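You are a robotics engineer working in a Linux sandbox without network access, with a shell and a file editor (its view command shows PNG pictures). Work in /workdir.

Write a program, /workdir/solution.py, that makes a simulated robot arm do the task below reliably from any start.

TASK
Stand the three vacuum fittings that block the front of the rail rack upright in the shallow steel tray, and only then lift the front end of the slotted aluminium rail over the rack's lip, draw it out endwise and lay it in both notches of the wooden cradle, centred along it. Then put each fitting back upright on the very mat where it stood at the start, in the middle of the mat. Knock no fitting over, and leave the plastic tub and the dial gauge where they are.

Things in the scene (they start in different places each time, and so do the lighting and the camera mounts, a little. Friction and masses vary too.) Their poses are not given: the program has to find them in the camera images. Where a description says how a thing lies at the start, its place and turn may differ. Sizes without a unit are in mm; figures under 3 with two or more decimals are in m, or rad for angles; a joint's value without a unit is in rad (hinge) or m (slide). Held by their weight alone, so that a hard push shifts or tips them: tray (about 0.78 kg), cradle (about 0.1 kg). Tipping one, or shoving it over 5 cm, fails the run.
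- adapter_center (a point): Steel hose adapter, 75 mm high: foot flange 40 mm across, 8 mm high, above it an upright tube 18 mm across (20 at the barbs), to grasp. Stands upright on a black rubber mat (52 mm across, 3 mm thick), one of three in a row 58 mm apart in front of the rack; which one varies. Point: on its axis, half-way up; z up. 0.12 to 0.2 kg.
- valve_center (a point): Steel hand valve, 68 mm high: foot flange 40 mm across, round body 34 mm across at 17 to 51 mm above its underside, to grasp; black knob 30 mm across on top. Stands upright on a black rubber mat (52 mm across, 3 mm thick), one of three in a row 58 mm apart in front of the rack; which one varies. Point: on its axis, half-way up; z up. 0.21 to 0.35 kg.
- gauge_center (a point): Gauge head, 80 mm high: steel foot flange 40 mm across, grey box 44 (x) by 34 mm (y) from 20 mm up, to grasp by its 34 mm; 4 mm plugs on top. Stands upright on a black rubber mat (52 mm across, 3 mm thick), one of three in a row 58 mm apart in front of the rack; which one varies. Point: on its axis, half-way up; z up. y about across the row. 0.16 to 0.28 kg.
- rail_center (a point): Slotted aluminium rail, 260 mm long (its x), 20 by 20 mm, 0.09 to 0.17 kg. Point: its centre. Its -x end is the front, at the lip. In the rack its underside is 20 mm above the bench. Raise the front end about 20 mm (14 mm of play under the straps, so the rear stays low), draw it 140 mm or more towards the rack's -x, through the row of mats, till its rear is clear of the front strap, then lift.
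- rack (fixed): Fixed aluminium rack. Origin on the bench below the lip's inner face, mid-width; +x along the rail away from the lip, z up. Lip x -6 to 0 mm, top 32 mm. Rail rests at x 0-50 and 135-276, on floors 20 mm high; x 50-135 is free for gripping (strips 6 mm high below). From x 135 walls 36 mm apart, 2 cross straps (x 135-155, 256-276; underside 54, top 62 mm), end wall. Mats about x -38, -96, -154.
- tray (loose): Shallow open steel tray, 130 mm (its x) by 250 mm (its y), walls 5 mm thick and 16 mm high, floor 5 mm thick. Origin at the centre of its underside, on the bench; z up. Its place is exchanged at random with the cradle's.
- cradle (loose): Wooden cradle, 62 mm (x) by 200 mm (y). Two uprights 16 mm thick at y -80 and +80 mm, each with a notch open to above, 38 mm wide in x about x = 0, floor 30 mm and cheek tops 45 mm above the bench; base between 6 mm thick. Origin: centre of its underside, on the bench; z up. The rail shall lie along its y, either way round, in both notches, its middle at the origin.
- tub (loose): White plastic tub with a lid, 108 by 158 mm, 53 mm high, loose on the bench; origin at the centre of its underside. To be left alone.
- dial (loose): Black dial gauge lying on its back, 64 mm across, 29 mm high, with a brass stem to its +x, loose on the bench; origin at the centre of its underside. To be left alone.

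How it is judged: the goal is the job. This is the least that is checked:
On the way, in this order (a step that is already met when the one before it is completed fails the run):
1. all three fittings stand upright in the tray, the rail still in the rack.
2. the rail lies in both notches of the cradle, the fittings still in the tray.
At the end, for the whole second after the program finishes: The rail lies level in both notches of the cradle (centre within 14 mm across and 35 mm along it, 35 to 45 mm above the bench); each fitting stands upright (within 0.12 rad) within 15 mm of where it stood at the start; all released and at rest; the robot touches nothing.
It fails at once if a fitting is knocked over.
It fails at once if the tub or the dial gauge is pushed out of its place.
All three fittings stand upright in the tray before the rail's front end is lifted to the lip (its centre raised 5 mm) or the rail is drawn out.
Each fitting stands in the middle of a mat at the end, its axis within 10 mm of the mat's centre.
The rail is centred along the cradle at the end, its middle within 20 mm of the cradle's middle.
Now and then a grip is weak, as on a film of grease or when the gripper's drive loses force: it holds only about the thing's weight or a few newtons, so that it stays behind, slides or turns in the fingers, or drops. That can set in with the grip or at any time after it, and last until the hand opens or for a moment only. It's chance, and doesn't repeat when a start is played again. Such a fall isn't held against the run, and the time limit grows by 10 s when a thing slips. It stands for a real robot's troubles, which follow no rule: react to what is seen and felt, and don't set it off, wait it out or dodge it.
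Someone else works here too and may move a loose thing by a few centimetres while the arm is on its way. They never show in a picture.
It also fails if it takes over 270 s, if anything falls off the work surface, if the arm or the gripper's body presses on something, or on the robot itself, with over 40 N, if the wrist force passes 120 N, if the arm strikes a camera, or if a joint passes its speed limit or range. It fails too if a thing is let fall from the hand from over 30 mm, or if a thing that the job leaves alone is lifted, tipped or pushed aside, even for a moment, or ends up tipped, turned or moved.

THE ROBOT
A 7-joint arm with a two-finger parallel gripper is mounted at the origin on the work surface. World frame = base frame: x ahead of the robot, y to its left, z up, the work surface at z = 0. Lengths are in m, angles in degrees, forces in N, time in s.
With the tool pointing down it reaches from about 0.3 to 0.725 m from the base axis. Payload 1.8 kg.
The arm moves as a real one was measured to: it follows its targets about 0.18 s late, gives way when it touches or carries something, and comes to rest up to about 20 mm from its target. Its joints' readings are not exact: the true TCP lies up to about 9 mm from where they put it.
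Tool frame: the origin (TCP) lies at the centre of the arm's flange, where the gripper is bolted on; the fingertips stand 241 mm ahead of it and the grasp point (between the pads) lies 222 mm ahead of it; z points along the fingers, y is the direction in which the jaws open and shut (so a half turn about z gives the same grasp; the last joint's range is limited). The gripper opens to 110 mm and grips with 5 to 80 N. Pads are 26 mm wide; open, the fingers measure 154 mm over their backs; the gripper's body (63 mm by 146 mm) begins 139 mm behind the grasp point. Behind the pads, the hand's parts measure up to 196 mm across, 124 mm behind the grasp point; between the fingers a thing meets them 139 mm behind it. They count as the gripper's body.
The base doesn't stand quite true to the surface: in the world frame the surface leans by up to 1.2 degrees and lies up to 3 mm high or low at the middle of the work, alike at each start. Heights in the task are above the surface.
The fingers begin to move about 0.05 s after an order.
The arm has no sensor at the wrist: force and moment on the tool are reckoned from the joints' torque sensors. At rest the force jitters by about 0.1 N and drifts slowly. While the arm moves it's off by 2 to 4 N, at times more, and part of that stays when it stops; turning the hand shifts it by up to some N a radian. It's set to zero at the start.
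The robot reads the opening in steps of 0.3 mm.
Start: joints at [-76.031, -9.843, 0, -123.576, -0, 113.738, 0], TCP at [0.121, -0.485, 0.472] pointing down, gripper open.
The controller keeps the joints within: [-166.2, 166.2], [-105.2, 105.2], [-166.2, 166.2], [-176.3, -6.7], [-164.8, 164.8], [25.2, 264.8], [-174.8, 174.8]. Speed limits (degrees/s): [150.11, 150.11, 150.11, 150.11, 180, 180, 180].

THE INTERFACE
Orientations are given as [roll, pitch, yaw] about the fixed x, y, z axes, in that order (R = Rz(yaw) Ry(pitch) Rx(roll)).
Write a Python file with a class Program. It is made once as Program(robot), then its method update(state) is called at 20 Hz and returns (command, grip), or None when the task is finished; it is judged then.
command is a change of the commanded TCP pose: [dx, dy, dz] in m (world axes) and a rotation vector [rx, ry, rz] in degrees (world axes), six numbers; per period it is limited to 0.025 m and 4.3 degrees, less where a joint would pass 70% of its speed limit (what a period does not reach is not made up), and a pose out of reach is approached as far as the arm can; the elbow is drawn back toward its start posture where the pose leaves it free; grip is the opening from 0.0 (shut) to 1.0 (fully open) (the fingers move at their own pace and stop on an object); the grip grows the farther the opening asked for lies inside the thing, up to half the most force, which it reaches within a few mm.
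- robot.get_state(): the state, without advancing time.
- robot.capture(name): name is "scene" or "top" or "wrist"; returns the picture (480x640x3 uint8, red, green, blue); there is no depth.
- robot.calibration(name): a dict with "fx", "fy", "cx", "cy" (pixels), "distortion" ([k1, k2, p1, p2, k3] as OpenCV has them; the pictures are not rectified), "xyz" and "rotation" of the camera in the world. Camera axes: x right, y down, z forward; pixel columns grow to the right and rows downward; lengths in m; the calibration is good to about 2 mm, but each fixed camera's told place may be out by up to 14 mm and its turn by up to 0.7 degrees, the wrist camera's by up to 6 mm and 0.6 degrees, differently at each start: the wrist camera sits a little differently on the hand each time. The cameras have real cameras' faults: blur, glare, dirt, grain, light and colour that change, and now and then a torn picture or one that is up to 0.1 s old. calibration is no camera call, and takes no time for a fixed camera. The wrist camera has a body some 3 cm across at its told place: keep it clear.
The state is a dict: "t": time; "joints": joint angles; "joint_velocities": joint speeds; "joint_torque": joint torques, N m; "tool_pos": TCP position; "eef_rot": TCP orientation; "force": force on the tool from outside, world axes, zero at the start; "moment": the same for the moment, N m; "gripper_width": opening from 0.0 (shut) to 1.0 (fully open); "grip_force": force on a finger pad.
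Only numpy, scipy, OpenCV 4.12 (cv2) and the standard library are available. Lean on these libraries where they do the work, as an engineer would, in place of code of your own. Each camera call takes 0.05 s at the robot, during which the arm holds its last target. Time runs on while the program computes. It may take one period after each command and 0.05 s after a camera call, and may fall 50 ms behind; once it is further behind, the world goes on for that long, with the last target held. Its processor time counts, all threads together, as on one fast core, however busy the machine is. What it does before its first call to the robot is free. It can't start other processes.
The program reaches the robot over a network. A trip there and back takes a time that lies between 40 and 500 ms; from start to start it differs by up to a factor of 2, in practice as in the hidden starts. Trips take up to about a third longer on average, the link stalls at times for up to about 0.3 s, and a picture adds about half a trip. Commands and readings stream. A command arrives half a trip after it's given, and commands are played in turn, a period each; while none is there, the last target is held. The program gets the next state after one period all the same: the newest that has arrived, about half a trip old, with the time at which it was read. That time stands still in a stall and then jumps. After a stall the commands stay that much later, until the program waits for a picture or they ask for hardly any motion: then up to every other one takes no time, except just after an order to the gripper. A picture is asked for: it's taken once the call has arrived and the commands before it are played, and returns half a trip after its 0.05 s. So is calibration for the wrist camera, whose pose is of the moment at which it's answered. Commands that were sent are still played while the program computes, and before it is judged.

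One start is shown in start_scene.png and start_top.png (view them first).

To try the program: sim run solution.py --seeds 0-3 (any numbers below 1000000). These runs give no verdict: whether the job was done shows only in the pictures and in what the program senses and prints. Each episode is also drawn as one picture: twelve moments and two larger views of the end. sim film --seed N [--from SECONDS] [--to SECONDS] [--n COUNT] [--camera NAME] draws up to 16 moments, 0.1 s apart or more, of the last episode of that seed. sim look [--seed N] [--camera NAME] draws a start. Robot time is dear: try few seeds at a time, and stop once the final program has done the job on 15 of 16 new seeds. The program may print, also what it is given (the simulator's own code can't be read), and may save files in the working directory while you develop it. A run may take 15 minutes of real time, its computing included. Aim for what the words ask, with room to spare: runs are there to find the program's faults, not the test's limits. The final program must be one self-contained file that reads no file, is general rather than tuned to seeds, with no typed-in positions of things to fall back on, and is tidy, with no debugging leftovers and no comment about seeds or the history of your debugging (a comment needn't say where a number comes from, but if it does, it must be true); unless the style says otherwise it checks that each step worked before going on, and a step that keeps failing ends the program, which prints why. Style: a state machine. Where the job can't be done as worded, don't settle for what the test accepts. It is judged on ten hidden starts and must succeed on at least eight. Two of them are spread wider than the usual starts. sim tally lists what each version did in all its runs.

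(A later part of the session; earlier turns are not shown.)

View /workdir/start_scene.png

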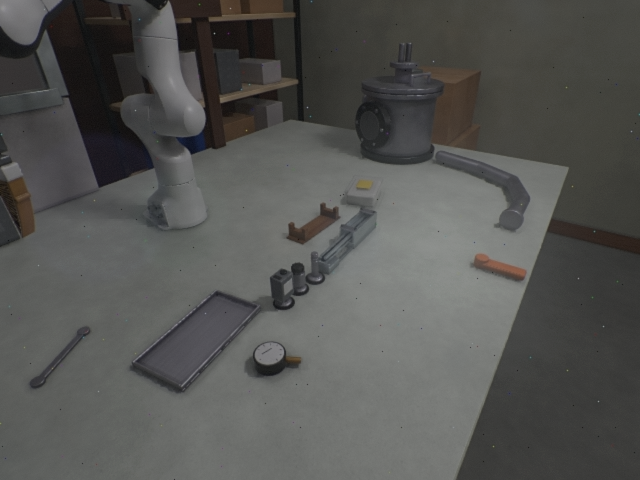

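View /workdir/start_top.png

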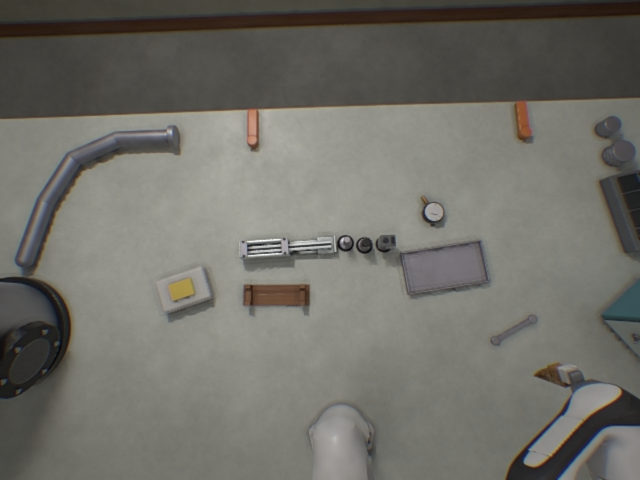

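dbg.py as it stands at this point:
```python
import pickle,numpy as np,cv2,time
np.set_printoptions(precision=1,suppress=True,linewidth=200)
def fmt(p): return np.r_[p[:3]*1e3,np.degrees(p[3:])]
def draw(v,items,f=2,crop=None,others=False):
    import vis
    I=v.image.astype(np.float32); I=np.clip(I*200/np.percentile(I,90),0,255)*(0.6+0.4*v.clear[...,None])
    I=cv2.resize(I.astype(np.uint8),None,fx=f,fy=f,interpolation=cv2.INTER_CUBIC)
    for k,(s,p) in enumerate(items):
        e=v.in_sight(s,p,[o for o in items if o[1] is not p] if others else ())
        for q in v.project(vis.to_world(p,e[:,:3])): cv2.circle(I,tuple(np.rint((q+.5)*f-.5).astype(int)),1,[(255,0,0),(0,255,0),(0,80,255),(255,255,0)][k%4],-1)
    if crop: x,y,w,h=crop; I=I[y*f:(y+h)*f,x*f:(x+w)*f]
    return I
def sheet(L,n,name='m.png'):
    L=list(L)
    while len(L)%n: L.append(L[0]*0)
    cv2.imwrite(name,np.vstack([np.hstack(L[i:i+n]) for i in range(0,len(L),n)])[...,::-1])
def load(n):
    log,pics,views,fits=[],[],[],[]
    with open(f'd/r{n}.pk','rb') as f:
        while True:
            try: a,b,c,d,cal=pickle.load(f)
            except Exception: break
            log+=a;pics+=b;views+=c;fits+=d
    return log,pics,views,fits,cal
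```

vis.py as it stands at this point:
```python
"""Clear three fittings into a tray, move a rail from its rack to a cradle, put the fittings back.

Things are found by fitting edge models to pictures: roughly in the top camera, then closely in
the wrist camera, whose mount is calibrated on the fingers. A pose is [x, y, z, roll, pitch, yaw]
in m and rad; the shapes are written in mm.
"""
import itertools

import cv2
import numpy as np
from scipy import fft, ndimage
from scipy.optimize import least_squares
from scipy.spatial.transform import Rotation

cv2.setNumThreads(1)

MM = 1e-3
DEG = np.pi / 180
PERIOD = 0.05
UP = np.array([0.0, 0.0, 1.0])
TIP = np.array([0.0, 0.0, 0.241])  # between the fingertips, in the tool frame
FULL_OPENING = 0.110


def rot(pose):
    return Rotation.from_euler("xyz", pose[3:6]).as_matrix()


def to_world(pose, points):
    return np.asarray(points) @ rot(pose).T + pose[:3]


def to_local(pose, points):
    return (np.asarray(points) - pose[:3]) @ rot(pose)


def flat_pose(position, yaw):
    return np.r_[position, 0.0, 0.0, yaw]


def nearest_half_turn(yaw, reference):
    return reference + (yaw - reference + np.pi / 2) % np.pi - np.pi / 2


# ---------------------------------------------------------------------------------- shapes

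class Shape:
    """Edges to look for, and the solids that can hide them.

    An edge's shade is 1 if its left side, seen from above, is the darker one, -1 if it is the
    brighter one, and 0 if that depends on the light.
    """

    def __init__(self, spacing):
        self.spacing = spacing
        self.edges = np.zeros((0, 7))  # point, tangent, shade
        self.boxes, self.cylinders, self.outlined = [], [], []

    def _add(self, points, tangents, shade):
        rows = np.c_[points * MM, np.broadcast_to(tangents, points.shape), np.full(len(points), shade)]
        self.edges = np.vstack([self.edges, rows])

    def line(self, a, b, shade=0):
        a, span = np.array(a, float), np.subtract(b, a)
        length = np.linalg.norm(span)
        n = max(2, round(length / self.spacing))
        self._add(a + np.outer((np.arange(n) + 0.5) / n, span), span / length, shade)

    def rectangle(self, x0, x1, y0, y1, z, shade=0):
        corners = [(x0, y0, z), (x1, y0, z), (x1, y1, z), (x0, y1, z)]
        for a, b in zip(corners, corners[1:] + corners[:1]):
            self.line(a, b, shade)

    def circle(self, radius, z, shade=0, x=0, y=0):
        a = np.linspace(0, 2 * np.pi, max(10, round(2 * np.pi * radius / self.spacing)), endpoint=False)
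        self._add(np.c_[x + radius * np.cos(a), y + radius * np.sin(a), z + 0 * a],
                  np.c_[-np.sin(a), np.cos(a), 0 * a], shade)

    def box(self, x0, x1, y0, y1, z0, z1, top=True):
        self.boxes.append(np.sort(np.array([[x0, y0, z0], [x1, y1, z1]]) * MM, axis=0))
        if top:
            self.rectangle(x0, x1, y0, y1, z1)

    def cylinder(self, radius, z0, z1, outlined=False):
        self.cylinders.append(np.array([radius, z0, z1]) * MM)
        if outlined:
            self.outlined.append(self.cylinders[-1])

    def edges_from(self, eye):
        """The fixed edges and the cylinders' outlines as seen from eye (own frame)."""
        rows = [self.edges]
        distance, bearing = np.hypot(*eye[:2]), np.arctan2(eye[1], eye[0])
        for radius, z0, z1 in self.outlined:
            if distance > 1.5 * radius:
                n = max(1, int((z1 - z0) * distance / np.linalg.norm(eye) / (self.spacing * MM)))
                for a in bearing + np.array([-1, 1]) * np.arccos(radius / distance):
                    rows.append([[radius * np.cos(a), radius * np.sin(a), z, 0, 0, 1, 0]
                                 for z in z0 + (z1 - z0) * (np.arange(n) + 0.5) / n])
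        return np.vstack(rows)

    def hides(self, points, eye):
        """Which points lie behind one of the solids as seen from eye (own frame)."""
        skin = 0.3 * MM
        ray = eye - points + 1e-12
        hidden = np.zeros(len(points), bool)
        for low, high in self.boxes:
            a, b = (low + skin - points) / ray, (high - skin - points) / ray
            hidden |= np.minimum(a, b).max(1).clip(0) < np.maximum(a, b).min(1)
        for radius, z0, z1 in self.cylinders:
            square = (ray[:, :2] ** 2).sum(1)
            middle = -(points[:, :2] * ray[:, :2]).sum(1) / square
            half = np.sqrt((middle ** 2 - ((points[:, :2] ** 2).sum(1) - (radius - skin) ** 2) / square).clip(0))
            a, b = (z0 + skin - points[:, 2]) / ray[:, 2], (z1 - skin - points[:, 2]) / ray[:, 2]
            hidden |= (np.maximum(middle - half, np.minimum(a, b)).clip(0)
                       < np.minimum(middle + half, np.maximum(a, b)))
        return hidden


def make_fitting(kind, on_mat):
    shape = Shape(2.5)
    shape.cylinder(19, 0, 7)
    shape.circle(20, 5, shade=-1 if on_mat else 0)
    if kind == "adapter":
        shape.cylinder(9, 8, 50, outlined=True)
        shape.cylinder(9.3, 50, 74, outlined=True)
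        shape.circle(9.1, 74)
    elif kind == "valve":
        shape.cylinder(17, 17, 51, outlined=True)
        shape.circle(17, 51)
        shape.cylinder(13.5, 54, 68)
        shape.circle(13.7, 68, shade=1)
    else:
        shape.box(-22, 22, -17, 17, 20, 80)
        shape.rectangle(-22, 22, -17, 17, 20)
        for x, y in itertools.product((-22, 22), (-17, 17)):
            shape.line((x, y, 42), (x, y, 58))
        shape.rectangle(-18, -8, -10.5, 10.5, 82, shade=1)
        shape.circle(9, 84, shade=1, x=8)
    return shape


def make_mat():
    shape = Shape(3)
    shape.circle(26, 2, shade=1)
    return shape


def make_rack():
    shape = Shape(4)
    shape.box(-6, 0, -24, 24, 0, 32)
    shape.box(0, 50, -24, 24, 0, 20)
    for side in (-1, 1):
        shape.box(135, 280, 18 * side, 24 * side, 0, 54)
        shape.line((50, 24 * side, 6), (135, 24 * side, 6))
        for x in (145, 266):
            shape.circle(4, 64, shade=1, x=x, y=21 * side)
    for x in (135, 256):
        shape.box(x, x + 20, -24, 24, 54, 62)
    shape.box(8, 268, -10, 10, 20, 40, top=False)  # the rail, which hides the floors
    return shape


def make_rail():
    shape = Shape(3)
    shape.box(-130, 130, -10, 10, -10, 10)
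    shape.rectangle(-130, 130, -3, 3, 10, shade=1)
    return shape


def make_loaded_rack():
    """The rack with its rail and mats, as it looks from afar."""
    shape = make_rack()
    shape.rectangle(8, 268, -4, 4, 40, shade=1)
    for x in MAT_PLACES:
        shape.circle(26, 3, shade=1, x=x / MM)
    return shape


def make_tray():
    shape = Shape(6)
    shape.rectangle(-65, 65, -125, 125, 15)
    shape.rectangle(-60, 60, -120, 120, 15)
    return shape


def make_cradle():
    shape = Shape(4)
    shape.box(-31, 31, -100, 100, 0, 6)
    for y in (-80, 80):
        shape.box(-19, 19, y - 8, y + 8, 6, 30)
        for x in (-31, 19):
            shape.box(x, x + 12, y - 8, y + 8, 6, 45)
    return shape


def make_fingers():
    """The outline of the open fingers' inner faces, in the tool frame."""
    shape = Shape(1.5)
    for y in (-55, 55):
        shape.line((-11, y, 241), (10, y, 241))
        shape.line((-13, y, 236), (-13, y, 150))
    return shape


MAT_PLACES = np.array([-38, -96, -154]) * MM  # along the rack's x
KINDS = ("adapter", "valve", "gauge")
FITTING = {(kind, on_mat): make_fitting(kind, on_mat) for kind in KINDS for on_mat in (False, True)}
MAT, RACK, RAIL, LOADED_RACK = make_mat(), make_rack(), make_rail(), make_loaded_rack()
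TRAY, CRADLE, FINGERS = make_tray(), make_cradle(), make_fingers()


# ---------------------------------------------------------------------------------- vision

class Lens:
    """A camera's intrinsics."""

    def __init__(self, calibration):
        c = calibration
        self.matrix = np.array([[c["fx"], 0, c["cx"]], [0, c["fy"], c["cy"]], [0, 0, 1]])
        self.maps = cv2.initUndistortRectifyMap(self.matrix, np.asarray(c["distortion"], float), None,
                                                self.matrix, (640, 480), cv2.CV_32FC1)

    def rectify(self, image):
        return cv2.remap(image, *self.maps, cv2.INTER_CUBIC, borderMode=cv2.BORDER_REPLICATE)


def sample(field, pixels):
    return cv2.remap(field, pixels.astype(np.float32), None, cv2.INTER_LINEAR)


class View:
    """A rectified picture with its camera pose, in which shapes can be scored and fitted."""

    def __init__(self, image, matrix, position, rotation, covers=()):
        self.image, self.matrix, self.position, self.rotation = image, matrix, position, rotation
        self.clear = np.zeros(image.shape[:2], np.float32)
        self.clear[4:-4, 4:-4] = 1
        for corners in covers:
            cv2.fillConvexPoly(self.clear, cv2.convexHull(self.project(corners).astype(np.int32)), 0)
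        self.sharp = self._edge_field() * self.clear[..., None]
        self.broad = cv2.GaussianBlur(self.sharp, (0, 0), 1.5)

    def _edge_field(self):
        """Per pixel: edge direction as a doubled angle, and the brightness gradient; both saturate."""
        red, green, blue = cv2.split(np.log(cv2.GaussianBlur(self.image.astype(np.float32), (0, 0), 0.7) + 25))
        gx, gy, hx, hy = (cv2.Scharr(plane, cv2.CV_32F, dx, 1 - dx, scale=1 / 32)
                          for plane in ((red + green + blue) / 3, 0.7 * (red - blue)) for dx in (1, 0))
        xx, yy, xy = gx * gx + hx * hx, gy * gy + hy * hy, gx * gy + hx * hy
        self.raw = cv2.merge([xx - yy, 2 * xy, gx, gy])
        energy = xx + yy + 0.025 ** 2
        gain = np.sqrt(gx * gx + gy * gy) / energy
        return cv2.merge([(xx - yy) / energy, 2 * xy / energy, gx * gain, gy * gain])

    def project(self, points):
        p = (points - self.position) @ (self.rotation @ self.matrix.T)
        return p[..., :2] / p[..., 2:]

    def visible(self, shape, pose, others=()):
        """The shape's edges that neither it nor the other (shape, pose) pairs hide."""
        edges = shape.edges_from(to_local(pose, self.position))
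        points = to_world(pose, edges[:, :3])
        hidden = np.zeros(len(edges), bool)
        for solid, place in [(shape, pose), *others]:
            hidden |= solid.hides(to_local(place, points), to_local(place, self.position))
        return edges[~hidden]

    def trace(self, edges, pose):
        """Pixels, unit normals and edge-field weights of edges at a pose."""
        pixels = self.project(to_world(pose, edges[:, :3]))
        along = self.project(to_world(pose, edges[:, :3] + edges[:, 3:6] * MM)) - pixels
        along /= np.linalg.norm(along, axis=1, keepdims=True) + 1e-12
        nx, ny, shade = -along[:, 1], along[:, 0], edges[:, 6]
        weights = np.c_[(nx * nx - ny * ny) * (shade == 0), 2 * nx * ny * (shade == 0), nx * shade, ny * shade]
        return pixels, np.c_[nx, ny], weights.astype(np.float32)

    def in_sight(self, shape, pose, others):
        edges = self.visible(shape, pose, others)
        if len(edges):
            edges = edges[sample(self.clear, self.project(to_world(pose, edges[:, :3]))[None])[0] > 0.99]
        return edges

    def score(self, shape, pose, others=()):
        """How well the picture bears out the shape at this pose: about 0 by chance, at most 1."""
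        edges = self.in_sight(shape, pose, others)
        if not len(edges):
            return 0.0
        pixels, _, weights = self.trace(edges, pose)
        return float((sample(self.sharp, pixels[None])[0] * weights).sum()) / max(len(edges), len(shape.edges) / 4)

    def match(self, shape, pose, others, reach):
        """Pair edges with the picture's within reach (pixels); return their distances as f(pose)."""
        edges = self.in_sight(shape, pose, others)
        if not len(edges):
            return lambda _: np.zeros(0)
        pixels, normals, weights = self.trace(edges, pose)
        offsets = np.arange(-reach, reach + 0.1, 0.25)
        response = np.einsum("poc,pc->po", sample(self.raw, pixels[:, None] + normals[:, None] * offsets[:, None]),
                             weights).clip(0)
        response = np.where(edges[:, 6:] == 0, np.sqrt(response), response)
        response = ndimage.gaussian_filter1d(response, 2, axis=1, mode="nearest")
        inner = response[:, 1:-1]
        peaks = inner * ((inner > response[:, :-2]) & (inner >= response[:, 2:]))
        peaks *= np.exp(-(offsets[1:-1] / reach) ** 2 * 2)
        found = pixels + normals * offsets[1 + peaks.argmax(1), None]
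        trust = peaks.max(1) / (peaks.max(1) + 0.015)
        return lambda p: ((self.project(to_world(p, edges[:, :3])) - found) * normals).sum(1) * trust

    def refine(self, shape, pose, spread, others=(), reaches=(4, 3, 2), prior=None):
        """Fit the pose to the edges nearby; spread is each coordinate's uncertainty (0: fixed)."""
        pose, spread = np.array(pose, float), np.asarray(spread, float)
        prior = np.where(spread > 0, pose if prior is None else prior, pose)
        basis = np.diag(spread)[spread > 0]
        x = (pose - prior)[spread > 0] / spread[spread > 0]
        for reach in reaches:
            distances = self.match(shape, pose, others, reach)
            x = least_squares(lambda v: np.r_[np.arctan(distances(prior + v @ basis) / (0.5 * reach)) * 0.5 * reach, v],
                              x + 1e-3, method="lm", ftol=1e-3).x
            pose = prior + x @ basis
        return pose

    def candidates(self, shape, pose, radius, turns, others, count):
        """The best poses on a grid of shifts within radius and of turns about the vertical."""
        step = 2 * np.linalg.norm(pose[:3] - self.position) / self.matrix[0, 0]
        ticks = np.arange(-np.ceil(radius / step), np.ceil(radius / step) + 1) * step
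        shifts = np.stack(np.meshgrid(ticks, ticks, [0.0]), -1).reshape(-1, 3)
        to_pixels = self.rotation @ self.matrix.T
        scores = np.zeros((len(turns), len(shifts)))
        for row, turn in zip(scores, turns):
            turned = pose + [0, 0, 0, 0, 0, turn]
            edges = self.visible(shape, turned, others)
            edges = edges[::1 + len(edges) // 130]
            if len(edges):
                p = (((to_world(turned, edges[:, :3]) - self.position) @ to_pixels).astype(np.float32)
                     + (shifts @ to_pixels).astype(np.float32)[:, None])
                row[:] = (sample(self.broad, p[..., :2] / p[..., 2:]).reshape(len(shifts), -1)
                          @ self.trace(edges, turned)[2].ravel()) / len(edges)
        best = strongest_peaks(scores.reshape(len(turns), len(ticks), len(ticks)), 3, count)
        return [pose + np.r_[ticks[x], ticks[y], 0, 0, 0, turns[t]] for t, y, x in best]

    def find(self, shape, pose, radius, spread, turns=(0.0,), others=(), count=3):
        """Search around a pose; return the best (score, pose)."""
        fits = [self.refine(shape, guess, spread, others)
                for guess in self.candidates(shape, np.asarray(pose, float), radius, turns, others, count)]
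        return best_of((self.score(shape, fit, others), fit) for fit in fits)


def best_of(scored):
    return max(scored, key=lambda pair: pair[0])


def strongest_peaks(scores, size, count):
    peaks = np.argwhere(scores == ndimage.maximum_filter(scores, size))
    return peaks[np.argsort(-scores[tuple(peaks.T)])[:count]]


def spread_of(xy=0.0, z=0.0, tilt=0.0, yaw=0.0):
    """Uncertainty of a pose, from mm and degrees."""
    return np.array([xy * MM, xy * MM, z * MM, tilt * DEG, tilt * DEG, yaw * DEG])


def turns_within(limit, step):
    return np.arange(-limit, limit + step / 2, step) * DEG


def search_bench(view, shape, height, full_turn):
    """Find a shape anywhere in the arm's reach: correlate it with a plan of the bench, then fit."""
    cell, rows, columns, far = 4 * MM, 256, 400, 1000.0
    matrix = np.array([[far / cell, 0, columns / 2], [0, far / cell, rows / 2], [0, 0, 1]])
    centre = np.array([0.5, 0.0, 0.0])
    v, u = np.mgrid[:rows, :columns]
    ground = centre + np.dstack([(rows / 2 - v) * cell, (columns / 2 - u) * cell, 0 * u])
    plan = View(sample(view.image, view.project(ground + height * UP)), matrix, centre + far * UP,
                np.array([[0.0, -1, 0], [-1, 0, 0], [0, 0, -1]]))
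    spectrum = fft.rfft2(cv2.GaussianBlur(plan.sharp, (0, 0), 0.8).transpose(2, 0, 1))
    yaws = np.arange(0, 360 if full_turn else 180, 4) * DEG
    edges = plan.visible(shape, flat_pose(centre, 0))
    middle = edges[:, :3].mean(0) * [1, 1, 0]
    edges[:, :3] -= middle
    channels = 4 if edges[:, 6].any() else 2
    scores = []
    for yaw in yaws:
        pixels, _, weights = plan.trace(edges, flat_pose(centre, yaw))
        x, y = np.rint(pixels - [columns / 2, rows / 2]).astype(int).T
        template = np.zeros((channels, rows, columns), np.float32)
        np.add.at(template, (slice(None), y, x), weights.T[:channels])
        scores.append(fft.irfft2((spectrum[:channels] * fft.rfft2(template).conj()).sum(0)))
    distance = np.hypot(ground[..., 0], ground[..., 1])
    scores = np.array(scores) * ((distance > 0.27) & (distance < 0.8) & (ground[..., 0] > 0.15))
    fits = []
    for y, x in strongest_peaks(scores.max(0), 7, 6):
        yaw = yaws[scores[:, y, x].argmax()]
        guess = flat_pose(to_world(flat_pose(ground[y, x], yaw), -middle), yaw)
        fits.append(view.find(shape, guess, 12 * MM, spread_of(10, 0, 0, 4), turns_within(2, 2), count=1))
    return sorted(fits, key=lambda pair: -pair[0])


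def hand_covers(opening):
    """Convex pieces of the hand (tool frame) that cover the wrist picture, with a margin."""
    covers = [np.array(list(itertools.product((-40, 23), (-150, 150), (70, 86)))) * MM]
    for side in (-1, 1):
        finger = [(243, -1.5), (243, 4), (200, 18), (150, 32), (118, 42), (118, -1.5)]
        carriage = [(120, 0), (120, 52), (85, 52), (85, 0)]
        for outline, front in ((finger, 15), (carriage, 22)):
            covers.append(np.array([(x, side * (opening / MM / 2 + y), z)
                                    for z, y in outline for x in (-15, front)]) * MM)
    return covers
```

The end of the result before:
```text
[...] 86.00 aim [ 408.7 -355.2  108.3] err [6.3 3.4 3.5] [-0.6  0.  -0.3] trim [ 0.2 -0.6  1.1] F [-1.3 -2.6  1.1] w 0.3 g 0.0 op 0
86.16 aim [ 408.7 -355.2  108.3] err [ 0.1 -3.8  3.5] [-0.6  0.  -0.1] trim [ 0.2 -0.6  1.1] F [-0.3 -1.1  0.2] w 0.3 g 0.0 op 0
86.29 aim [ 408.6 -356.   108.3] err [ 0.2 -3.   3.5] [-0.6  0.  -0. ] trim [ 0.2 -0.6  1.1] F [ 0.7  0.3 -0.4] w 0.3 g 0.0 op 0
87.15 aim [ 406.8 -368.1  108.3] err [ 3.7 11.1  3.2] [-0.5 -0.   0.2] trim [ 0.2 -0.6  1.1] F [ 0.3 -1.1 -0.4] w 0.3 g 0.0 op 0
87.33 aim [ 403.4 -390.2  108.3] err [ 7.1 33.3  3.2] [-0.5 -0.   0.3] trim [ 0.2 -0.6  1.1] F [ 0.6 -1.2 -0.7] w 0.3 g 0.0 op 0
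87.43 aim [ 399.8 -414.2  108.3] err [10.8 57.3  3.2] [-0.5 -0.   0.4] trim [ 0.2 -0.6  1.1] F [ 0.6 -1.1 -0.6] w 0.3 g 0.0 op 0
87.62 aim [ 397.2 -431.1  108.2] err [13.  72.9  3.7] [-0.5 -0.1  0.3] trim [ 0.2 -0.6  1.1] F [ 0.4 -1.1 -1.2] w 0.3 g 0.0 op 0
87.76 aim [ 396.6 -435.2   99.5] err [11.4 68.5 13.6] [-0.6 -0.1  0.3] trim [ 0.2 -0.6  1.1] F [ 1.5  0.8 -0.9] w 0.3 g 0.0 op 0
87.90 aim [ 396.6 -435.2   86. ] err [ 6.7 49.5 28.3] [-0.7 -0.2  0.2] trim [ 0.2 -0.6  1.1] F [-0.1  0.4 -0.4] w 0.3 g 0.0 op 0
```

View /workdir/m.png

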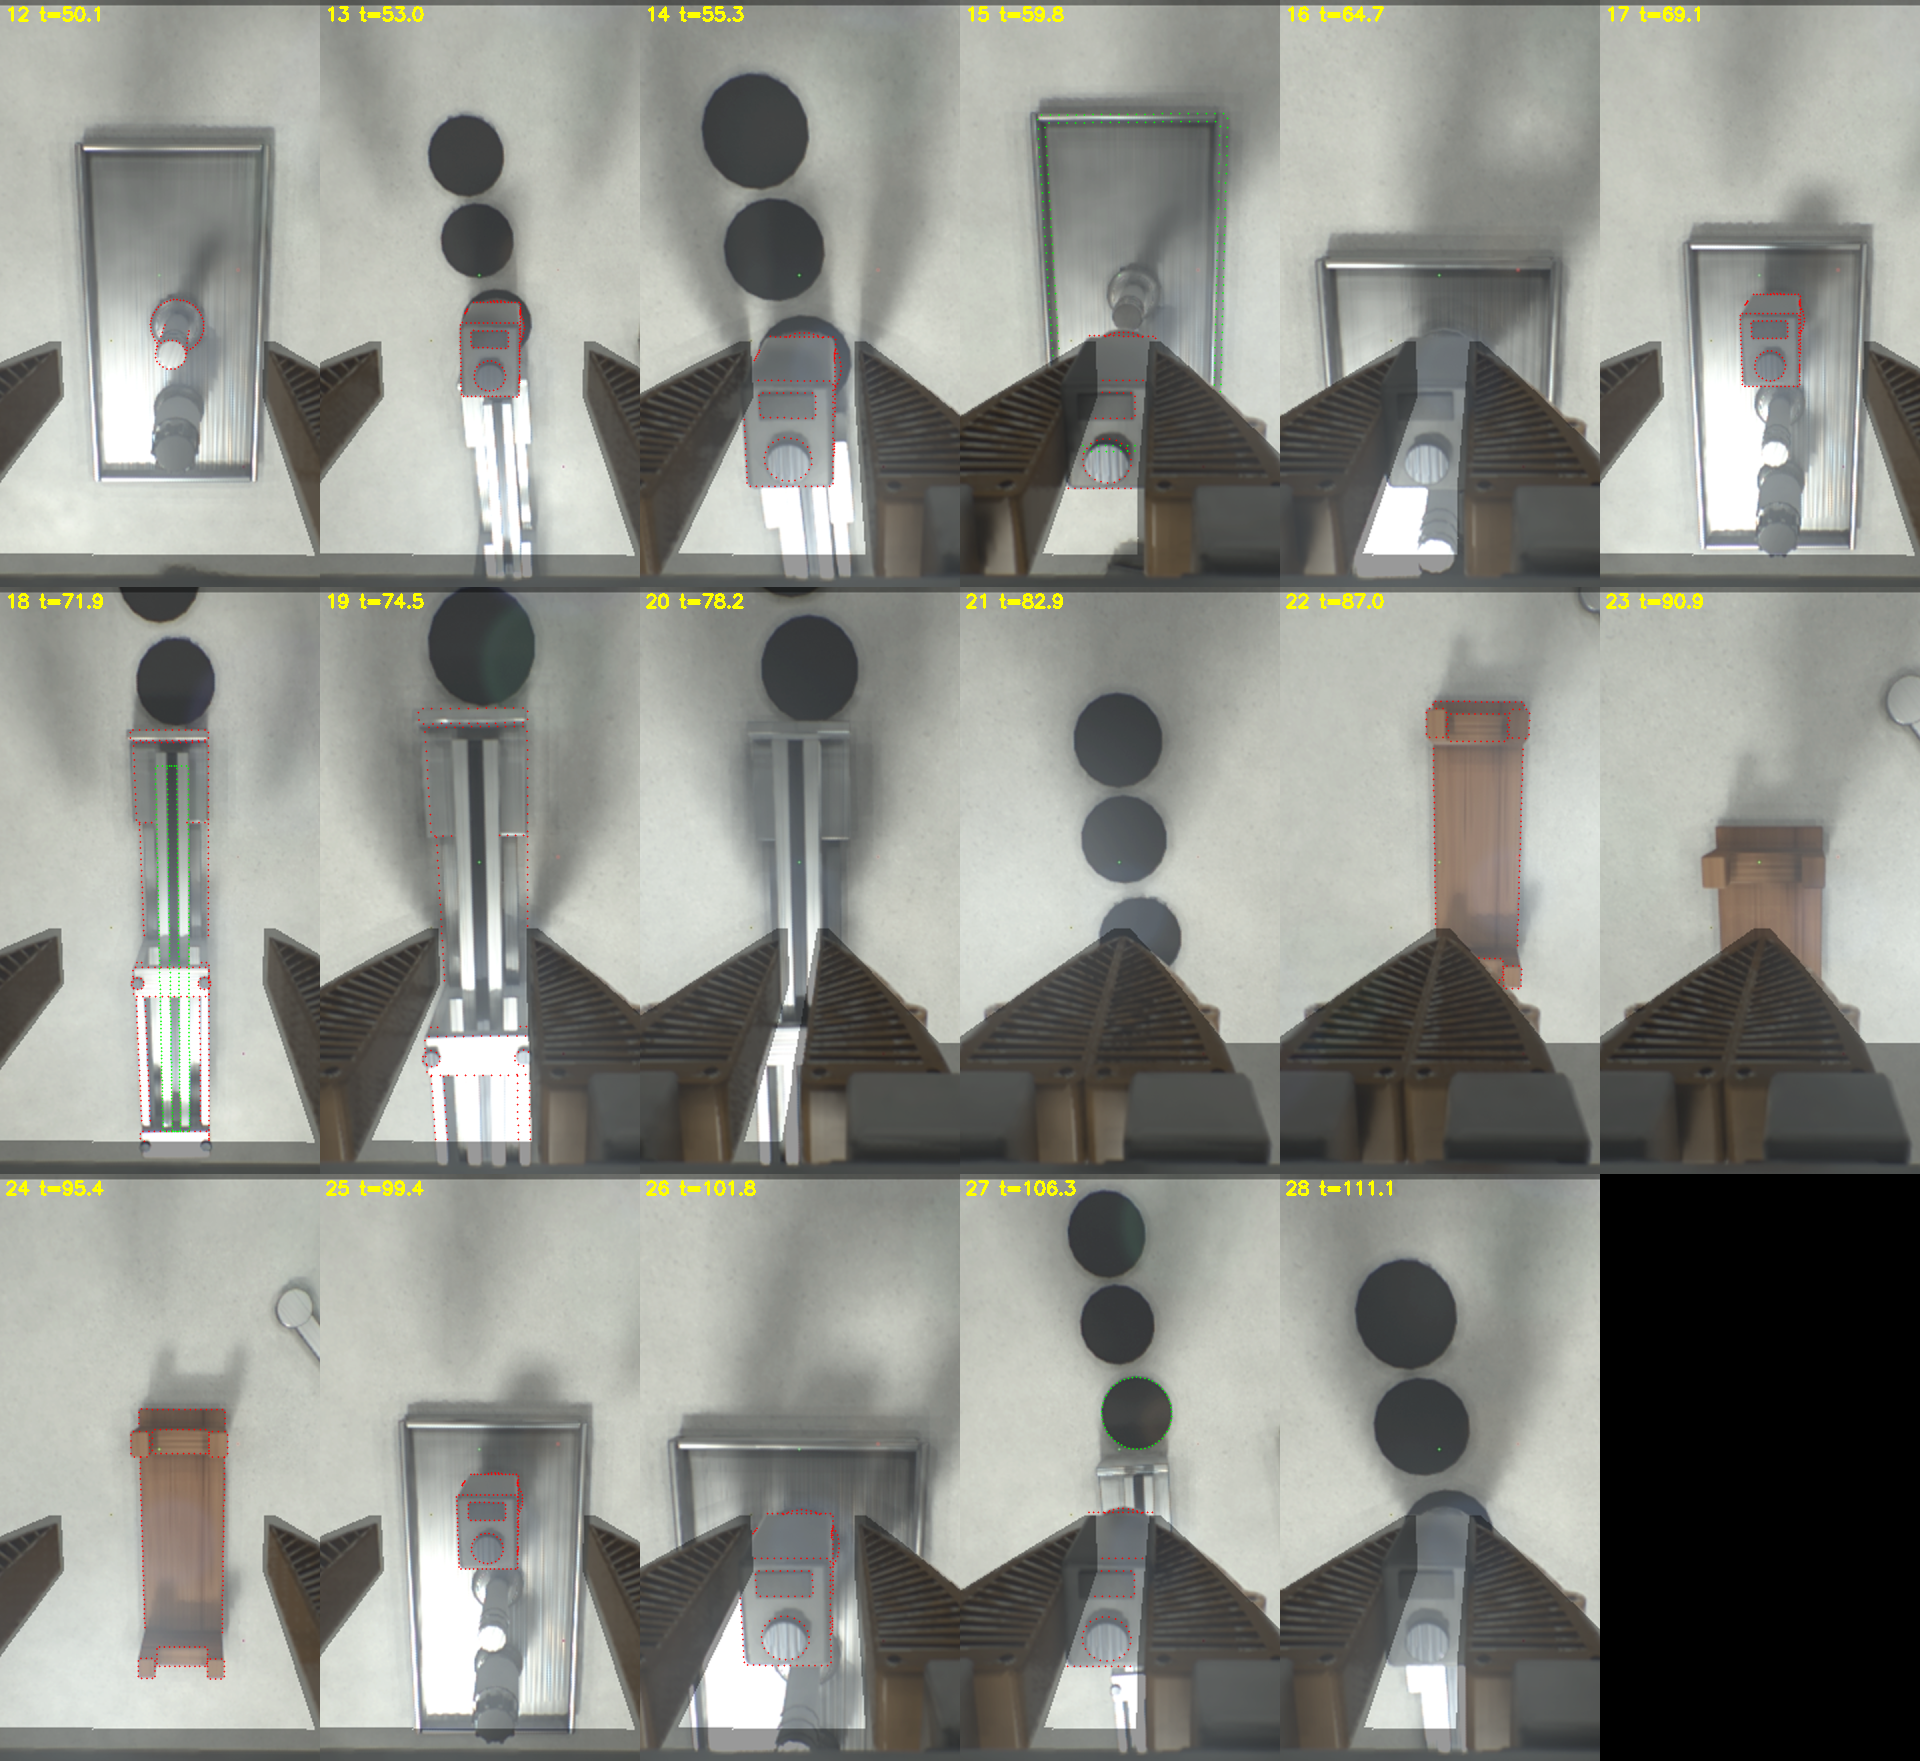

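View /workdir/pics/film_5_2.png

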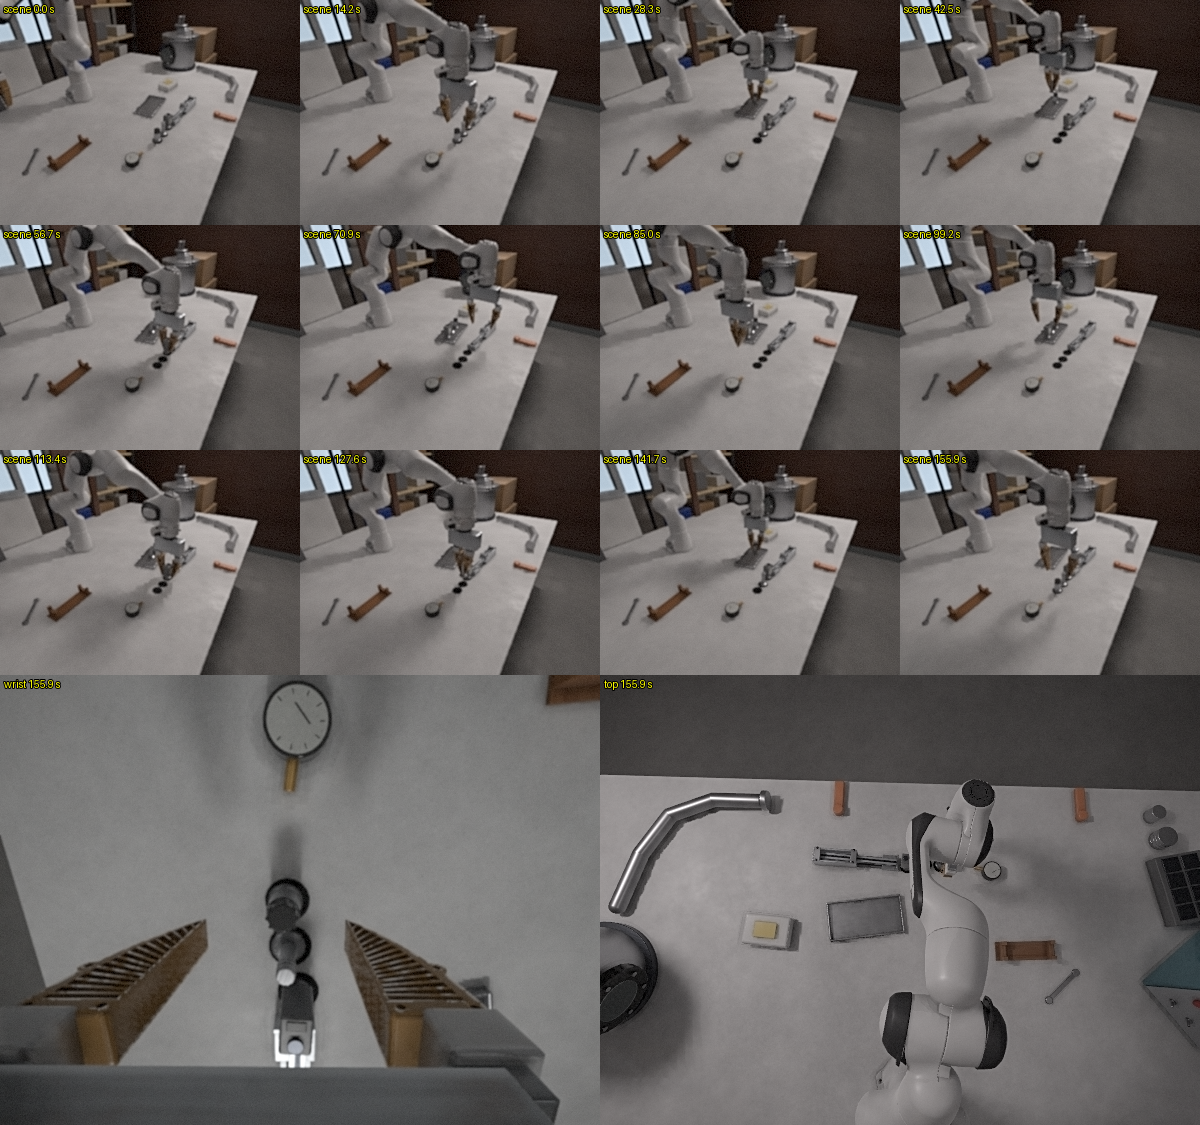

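```bash
cd /workdir; cat > fitarm.py <<'E'
import sys
exec(open('vis.py').read()+open('arm.py').read()); from dbg import *
np.set_printoptions(precision=2)
Ls=[]
for n in sys.argv[1:]:
    log=load(n)[0];S=[]
    for i in range(10,len(log)-1):
        st,aim,R,trim,op,q,sl,sp,sR,ld=log[i]
        same=lambda j:np.allclose(log[j][1],aim,atol=1e-7) and np.allclose(log[j][3],trim)
        if same(i-9) and not same(i+1) and not (op==0 and aim[2]<.06 and ld) and not (op==0 and st['gripper_width']<.05):
            Rt=rot(np.r_[0,0,0,st['eef_rot']*DEG]);J=kinematics(q)[2]
            if (op>0 and op<.1 and log[i-25][4]==0) or (op==0 and not ld): continue
            S.append((i,J,np.r_[sp-st['tool_pos'],turn_between(Rt,sR)],ld,trim))
    Ls.append((np.diff([l[5] for l in log],axis=0,prepend=[log[0][5]]),S))
def res(x):
    r=[]
    for dq,S in Ls:
        s=np.zeros(7);SS=[]
        for d in dq: s=(s+d/(abs(x[16])*DEG)).clip(-1,1);SS.append(s)
        for i,J,e,ld,trim in S:
            K=JOINT_SPRINGS+J.T@np.diag([x[14]*100]*3+[x[15]]*3)@J
            d=J@np.linalg.solve(K,x[:7]*SS[i]+x[7:14]+J[2]*ld)-e
            r.append(np.r_[(d[:3]+np.cross(d[3:],[0,0,-.241]))*1e3,np.degrees(d[3:])*3])
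    return np.array(r)
x0=np.r_[JOINT_FRICTION,JOINT_BIAS,4,15,.1]
r=res(x0);print(len(r),r.mean(0),r.std(0))
for eps in (.03,.1,.3,.8):
    o=least_squares(lambda x:np.r_[res(np.r_[x,4,15,eps]).ravel(),(x-x0[:14])*5],x0[:14],loss='soft_l1',max_nfev=10);r=res(np.r_[o.x,4,15,eps]);print(eps,o.x,r.mean(0),r.std(0))
E
python3 fitarm.py 6158
cat > t.py <<'E'
from vis import *; from dbg import *
log,pics,views,fits,cal=load(6158)
A=[(2,j,View(*views[j][:5]),p) for j,k,s,p,g in fits if k=='RACK']+[(k,i,v,p) for k,i,n,v,p,s in pickle.load(open('d/all.pk','rb')) if n=='rack' and i>10]
for k,j,v,p in A:
    o=[]
    for z in (-.009,-.003,.003,.009):
        s,q=v.find(RACK,np.r_[p[:2],z,0,0,p[5]],.008,spread_of(10,6,0,3),count=1);o.append((round(s,2),round(q[2]*1e3,1).item()))
    print(k,j,o)
E
python3 t.py
```

```text
31 [ 0.56 -0.93 -1.2  -0.49 -0.06  0.11] [1.04 1.73 3.42 0.71 0.41 0.45]
0.03 [ 0.49  0.5   0.56  0.22  0.61  0.65  0.29  0.   -1.87 -0.02  1.12  0.23  0.23 -0.04] [ 0.   -0.23  0.09 -0.06 -0.16 -0.  ] [1.96 1.92 2.22 0.98 1.15 0.69]
0.1 [ 0.51  0.55  0.64  0.47  0.77  0.74  0.32  0.01 -1.94  0.02  1.21  0.13  0.23 -0.06] [ 0.05 -0.19  0.09 -0.03 -0.01 -0.02] [1.11 1.66 2.66 0.71 0.34 0.5 ]
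0.3 [ 0.52  0.51  0.32  0.46  0.65  0.69  0.25 -0.02 -1.97 -0.03  1.21  0.2   0.24 -0.06] [ 0.22 -0.29 -0.03  0.01 -0.09  0.06] [1.49 2.05 2.69 1.16 0.61 1.16]
0.8 [ 0.28  0.4  -0.43  0.42  0.44  0.67  0.16  0.14 -1.96 -0.25  1.22  0.31  0.25 -0.02] [ 0.35 -0.2  -0.07 -0.17 -0.18  0.06] [2.09 1.98 2.52 1.32 1.02 1.32]
2 1 [(0.57, -4.6), (0.6, -1.5), (0.63, 3.7), (0.59, 6.6)]
2 18 [(0.57, -5.2), (0.59, -2.7), (0.63, 1.7), (0.63, 3.8)]
2 19 [(0.34, -4.1), (0.36, -3.5), (0.44, 4.1), (0.43, 4.3)]
0 11 [(0.53, -6.8), (0.6, 0.3), (0.6, 0.6), (0.53, 10.5)]
0 12 [(0.67, 1.2), (0.69, 2.4), (0.69, 2.8), (0.69, 3.2)]
0 13 [(0.39, -10.1), (0.52, -1.2), (0.55, 0.3), (0.33, 11.2)]
0 14 [(0.54, -1.9), (0.54, -0.9), (0.57, 4.3), (0.57, 4.9)]
0 15 [(0.43, -11.7), (0.54, 1.9), (0.55, 2.5), (0.57, 5.0)]
1 11 [(0.56, -6.5), (0.54, -1.6), (0.58, 1.7), (0.56, 3.5)]
1 12 [(0.59, 1.3), (0.6, 1.5), (0.6, 2.1), (0.61, 3.8)]
1 13 [(0.26, -10.9), (0.49, 0.3), (0.54, 5.4), (0.46, 7.2)]
```

```bash
cd /workdir; sed -i 's/J\[2\]\*ld)-e/J[2]*(ld+x[17]))-e/; s/4,15,\.1\]/4,15,.1,0]/' fitarm.py
python3 - <<'E'
s=open('fitarm.py').read()
s=s[:s.index('for eps')]+'''for eps in (.06,.1,.2):
    f=lambda x:np.r_[x[:14],x[14],15,eps,x[15]]
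    o=least_squares(lambda x:np.r_[res(f(x)).ravel(),(x[:14]-x0[:14])*2,(x[14]-4)*3],np.r_[x0[:14],4,.1],loss='soft_l1',max_nfev=12);r=res(f(o.x));print(eps,o.x,r.mean(0),r.std(0))
'''
open('fitarm.py','w').write(s)
s=open('vis.py').read()
s=s.replace('import itertools','import copy\nimport itertools')
s=s.replace('''def flat_pose(''','''def pose_of(position, rotation):
    return np.r_[position, Rotation.from_matrix(rotation).as_euler("xyz")]


def flat_pose(''')
s=s.replace('''    def project(self, points):''','''    def relative_to(self, frame):
        """The same view, for poses that are given in another frame."""
        view = copy.copy(self)
        view.position, view.rotation = to_local(frame, self.position), rot(frame).T @ self.rotation
        return view

    def project(self, points):''')
s=s.replace('''def best_of(scored):''','''def best_of(scored):''')
s=s.replace('''def hand_covers(''','''def slide_to_ends(view, pose, limit, others=()):
    """Shift the rail along itself until its ends meet those of the dark slot in the picture."""
    s = np.arange(-130 * MM - limit - 10 * MM, 130 * MM + limit + 10 * MM, MM)
    lines = np.array([to_world(pose, np.c_[s, 0 * s + y * MM, 0 * s + 10 * MM]) for y in (-6, 0, 6)])
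    pixels = view.project(lines)
    left, middle, right = np.log(sample(view.image, pixels).mean(2) + 10)
    contrast = np.minimum(left, right) - middle
    seen = sample(view.clear, pixels).min(0) > 0.99
    for shape, place in others:
        seen &= ~shape.hides(to_local(place, lines[1]), to_local(place, view.position))
    if not seen.any():
        return pose
    evidence = (contrast / max(np.percentile(contrast[seen], 85), 0.05) - 0.4).clip(-0.3, 0.3) * seen
    shifts = np.arange(-limit, limit, MM)
    shift = shifts[np.argmax((np.abs(s - shifts[:, None]) < 130 * MM) @ evidence - np.abs(shifts))]
    return np.r_[to_world(pose, [shift, 0, 0]), pose[3:]]


def triangulate_rail(views, fits):
    """The rail's pose from its line in two views: where the planes through eye and slot meet."""
    tops = [to_world(fit, [0, 0, 10 * MM]) for fit in fits]
    normals = [np.cross(top - view.position, rot(fit)[:, 0]) for top, view, fit in zip(tops, views, fits)]
    axis = np.cross(*normals)
    axis *= np.sign(axis @ rot(fits[0])[:, 0]) / np.linalg.norm(axis)
    top = np.linalg.solve([*normals, axis], [normals[0] @ tops[0], normals[1] @ tops[1], axis @ tops[1]])
    pose = np.r_[top, 0, -np.arcsin(axis[2]), np.arctan2(axis[1], axis[0])]
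    return np.r_[to_world(pose, [0, 0, -10 * MM]), pose[3:]]


def hand_covers(''')
s=s.replace('''    shape.box(8, 268, -10, 10, 20, 40, top=False)''','''    shape.box(8, 268, -10, 10, 20, 36, top=False)''')
s=s.replace('''scores.max(0), 7, 6)''','''scores.max(0), 7, 8)''')
open('vis.py','w').write(s)
E
python3 fitarm.py 6158
cat > t.py <<'E'
from vis import *; from dbg import *
log,pics,views,fits,cal=load(6158)
T=np.array([l[0]['t'] for l in log])
for j,k,s,p,g in fits:
    if isinstance(k,tuple) and g[2]>.05:
      for jj in (j,j+1):
        w=views[jj];st=log[np.searchsorted(T,w[5])][0];Rt=rot(np.r_[0,0,0,st['eef_rot']*DEG])
        fr=pose_of(st['tool_pos']+Rt@TIP,Rt@np.diag([-1,1,-1.]));v=View(*w[:5]).relative_to(fr);sh=FITTING[k]
        t=time.process_time();o=[]
        for dz in (0,-10,-20,-30,-40):
            for pit in (-30,-20,-10,0,10,20,30):
                q=np.r_[0,0,.019,0,pit*DEG,0];q[:3]=to_world(q,[0,0,-.036+dz*MM])
                s,q=best_of((v.score(sh,q+[x*MM,0,0,0,0,0]),q+[x*MM,0,0,0,0,0]) for x in np.arange(-6,6.1,1.5))
                q=v.refine(sh,q,[.004,.001,.004,0,4*DEG,0],reaches=(4,2));o.append((round(v.score(sh,q),2),dz,pit,fmt(q)[[0,2,4]].round().tolist()))
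        print(k[0],o[3],sorted(o)[::-1][:3],round(time.process_time()-t,2))
    if k=='RAIL': print(fmt(p),fmt(slide_to_ends(View(*views[j][:5]),p,.05)))
E
python3 t.py
```

```text
31 [ 0.56 -0.93 -1.2  -0.49 -0.06  0.11] [1.04 1.73 3.42 0.71 0.41 0.45]
0.06 [ 0.56  0.45  0.77  0.32  0.74  0.71  0.31  0.09 -1.59 -0.12  0.92  0.19  0.18 -0.06  3.88  0.53] [ 0.01 -0.16  0.27 -0.01 -0.06  0.03] [1.5  1.67 2.3  0.78 0.58 0.52]
0.1 [ 0.52  0.51  0.73  0.42  0.79  0.72  0.32  0.02 -1.59  0.04  0.95  0.13  0.18 -0.06  3.92  0.59] [ 0.07 -0.12  0.26 -0.01 -0.01 -0.02] [1.21 1.64 2.53 0.71 0.38 0.52]
0.2 [ 0.41  0.52  0.23  0.43  0.63  0.69  0.27 -0.04 -1.58 -0.07  0.92  0.22  0.18 -0.07  3.91  0.65] [ 0.15 -0.22  0.23  0.08 -0.07 -0.02] [1.25 1.96 2.6  0.98 0.47 0.91]
valve (0.55, 0, 0, [1.0, -16.0, 2.0]) [(0.55, 0, 0, [1.0, -16.0, 2.0]), (0.51, -10, 10, [2.0, -25.0, 5.0]), (0.38, -20, -10, [8.0, -36.0, -9.0])] 0.22
valve (0.25, 0, 0, [2.0, -15.0, 1.0]) [(0.34, -20, 10, [-9.0, -38.0, 9.0]), (0.33, 0, -10, [12.0, -17.0, -9.0]), (0.31, -30, 10, [-8.0, -46.0, 10.0])] 0.22
adapter (0.73, 0, 0, [2.0, -17.0, 1.0]) [(0.75, 0, -10, [3.0, -16.0, -11.0]), (0.73, 0, 0, [2.0, -17.0, 1.0]), (0.72, -20, -10, [8.0, -35.0, -8.0])] 0.21
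adapter (0.24, 0, 0, [1.0, -17.0, 2.0]) [(0.28, -40, -20, [22.0, -54.0, -20.0]), (0.24, 0, 0, [1.0, -17.0, 2.0]), (0.24, 0, -30, [11.0, -13.0, -28.0])] 0.22
gauge (0.34, 0, 0, [1.0, -18.0, 1.0]) [(0.34, 0, 0, [1.0, -18.0, 1.0]), (0.26, -10, 0, [5.0, -27.0, 1.0]), (0.24, -40, 30, [-36.0, -50.0, 30.0])] 0.21
gauge (0.25, 0, 0, [2.0, -15.0, 0.0]) [(0.26, -10, 0, [5.0, -28.0, 0.0]), (0.25, 0, 0, [2.0, -15.0, 0.0]), (0.25, -40, 30, [-38.0, -47.0, 31.0])] 0.2
[702.1 179.3  32.4   0.2   1.   86.2] [701.8 175.3  32.4   0.2   1.   86.2]
[ 375.1 -390.7   42.7    0.     0.    92.9] [ 373.6 -360.8   42.7    0.     0.    92.9]
gauge (0.32, 0, 0, [2.0, -15.0, 1.0]) [(0.35, -20, 30, [-28.0, -33.0, 30.0]), (0.32, 0, 0, [2.0, -15.0, 1.0]), (0.31, -10, 30, [-29.0, -20.0, 28.0])] 0.21
gauge (0.34, 0, 0, [3.0, -15.0, 1.0]) [(0.34, 0, 0, [3.0, -15.0, 1.0]), (0.29, -40, 0, [2.0, -59.0, 0.0]), (0.24, 0, 10, [-9.0, -17.0, 10.0])] 0.2
adapter (0.55, 0, 0, [-1.0, -17.0, 0.0]) [(0.63, 0, 20, [-5.0, -17.0, 19.0]), (0.6, -10, 10, [-1.0, -26.0, 10.0]), (0.56, 0, 10, [-3.0, -18.0, 10.0])] 0.22
adapter (0.75, 0, 0, [-1.0, -15.0, 2.0]) [(0.75, 0, 0, [-1.0, -15.0, 2.0]), (0.67, 0, 20, [-5.0, -16.0, 19.0]), (0.67, 0, 10, [-3.0, -16.0, 10.0])] 0.21
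valve (0.47, 0, 0, [1.0, -17.0, 2.0]) [(0.49, 0, -10, [10.0, -14.0, -8.0]), (0.47, 0, 0, [1.0, -17.0, 2.0]), (0.32, -10, 0, [6.0, -26.0, -0.0])] 0.21
valve (0.44, 0, 0, [1.0, -21.0, 3.0]) [(0.55, -10, 0, [-5.0, -27.0, 1.0]), (0.54, -20, 0, [-3.0, -36.0, 2.0]), (0.5, 0, -10, [11.0, -18.0, -8.0])] 0.21
```

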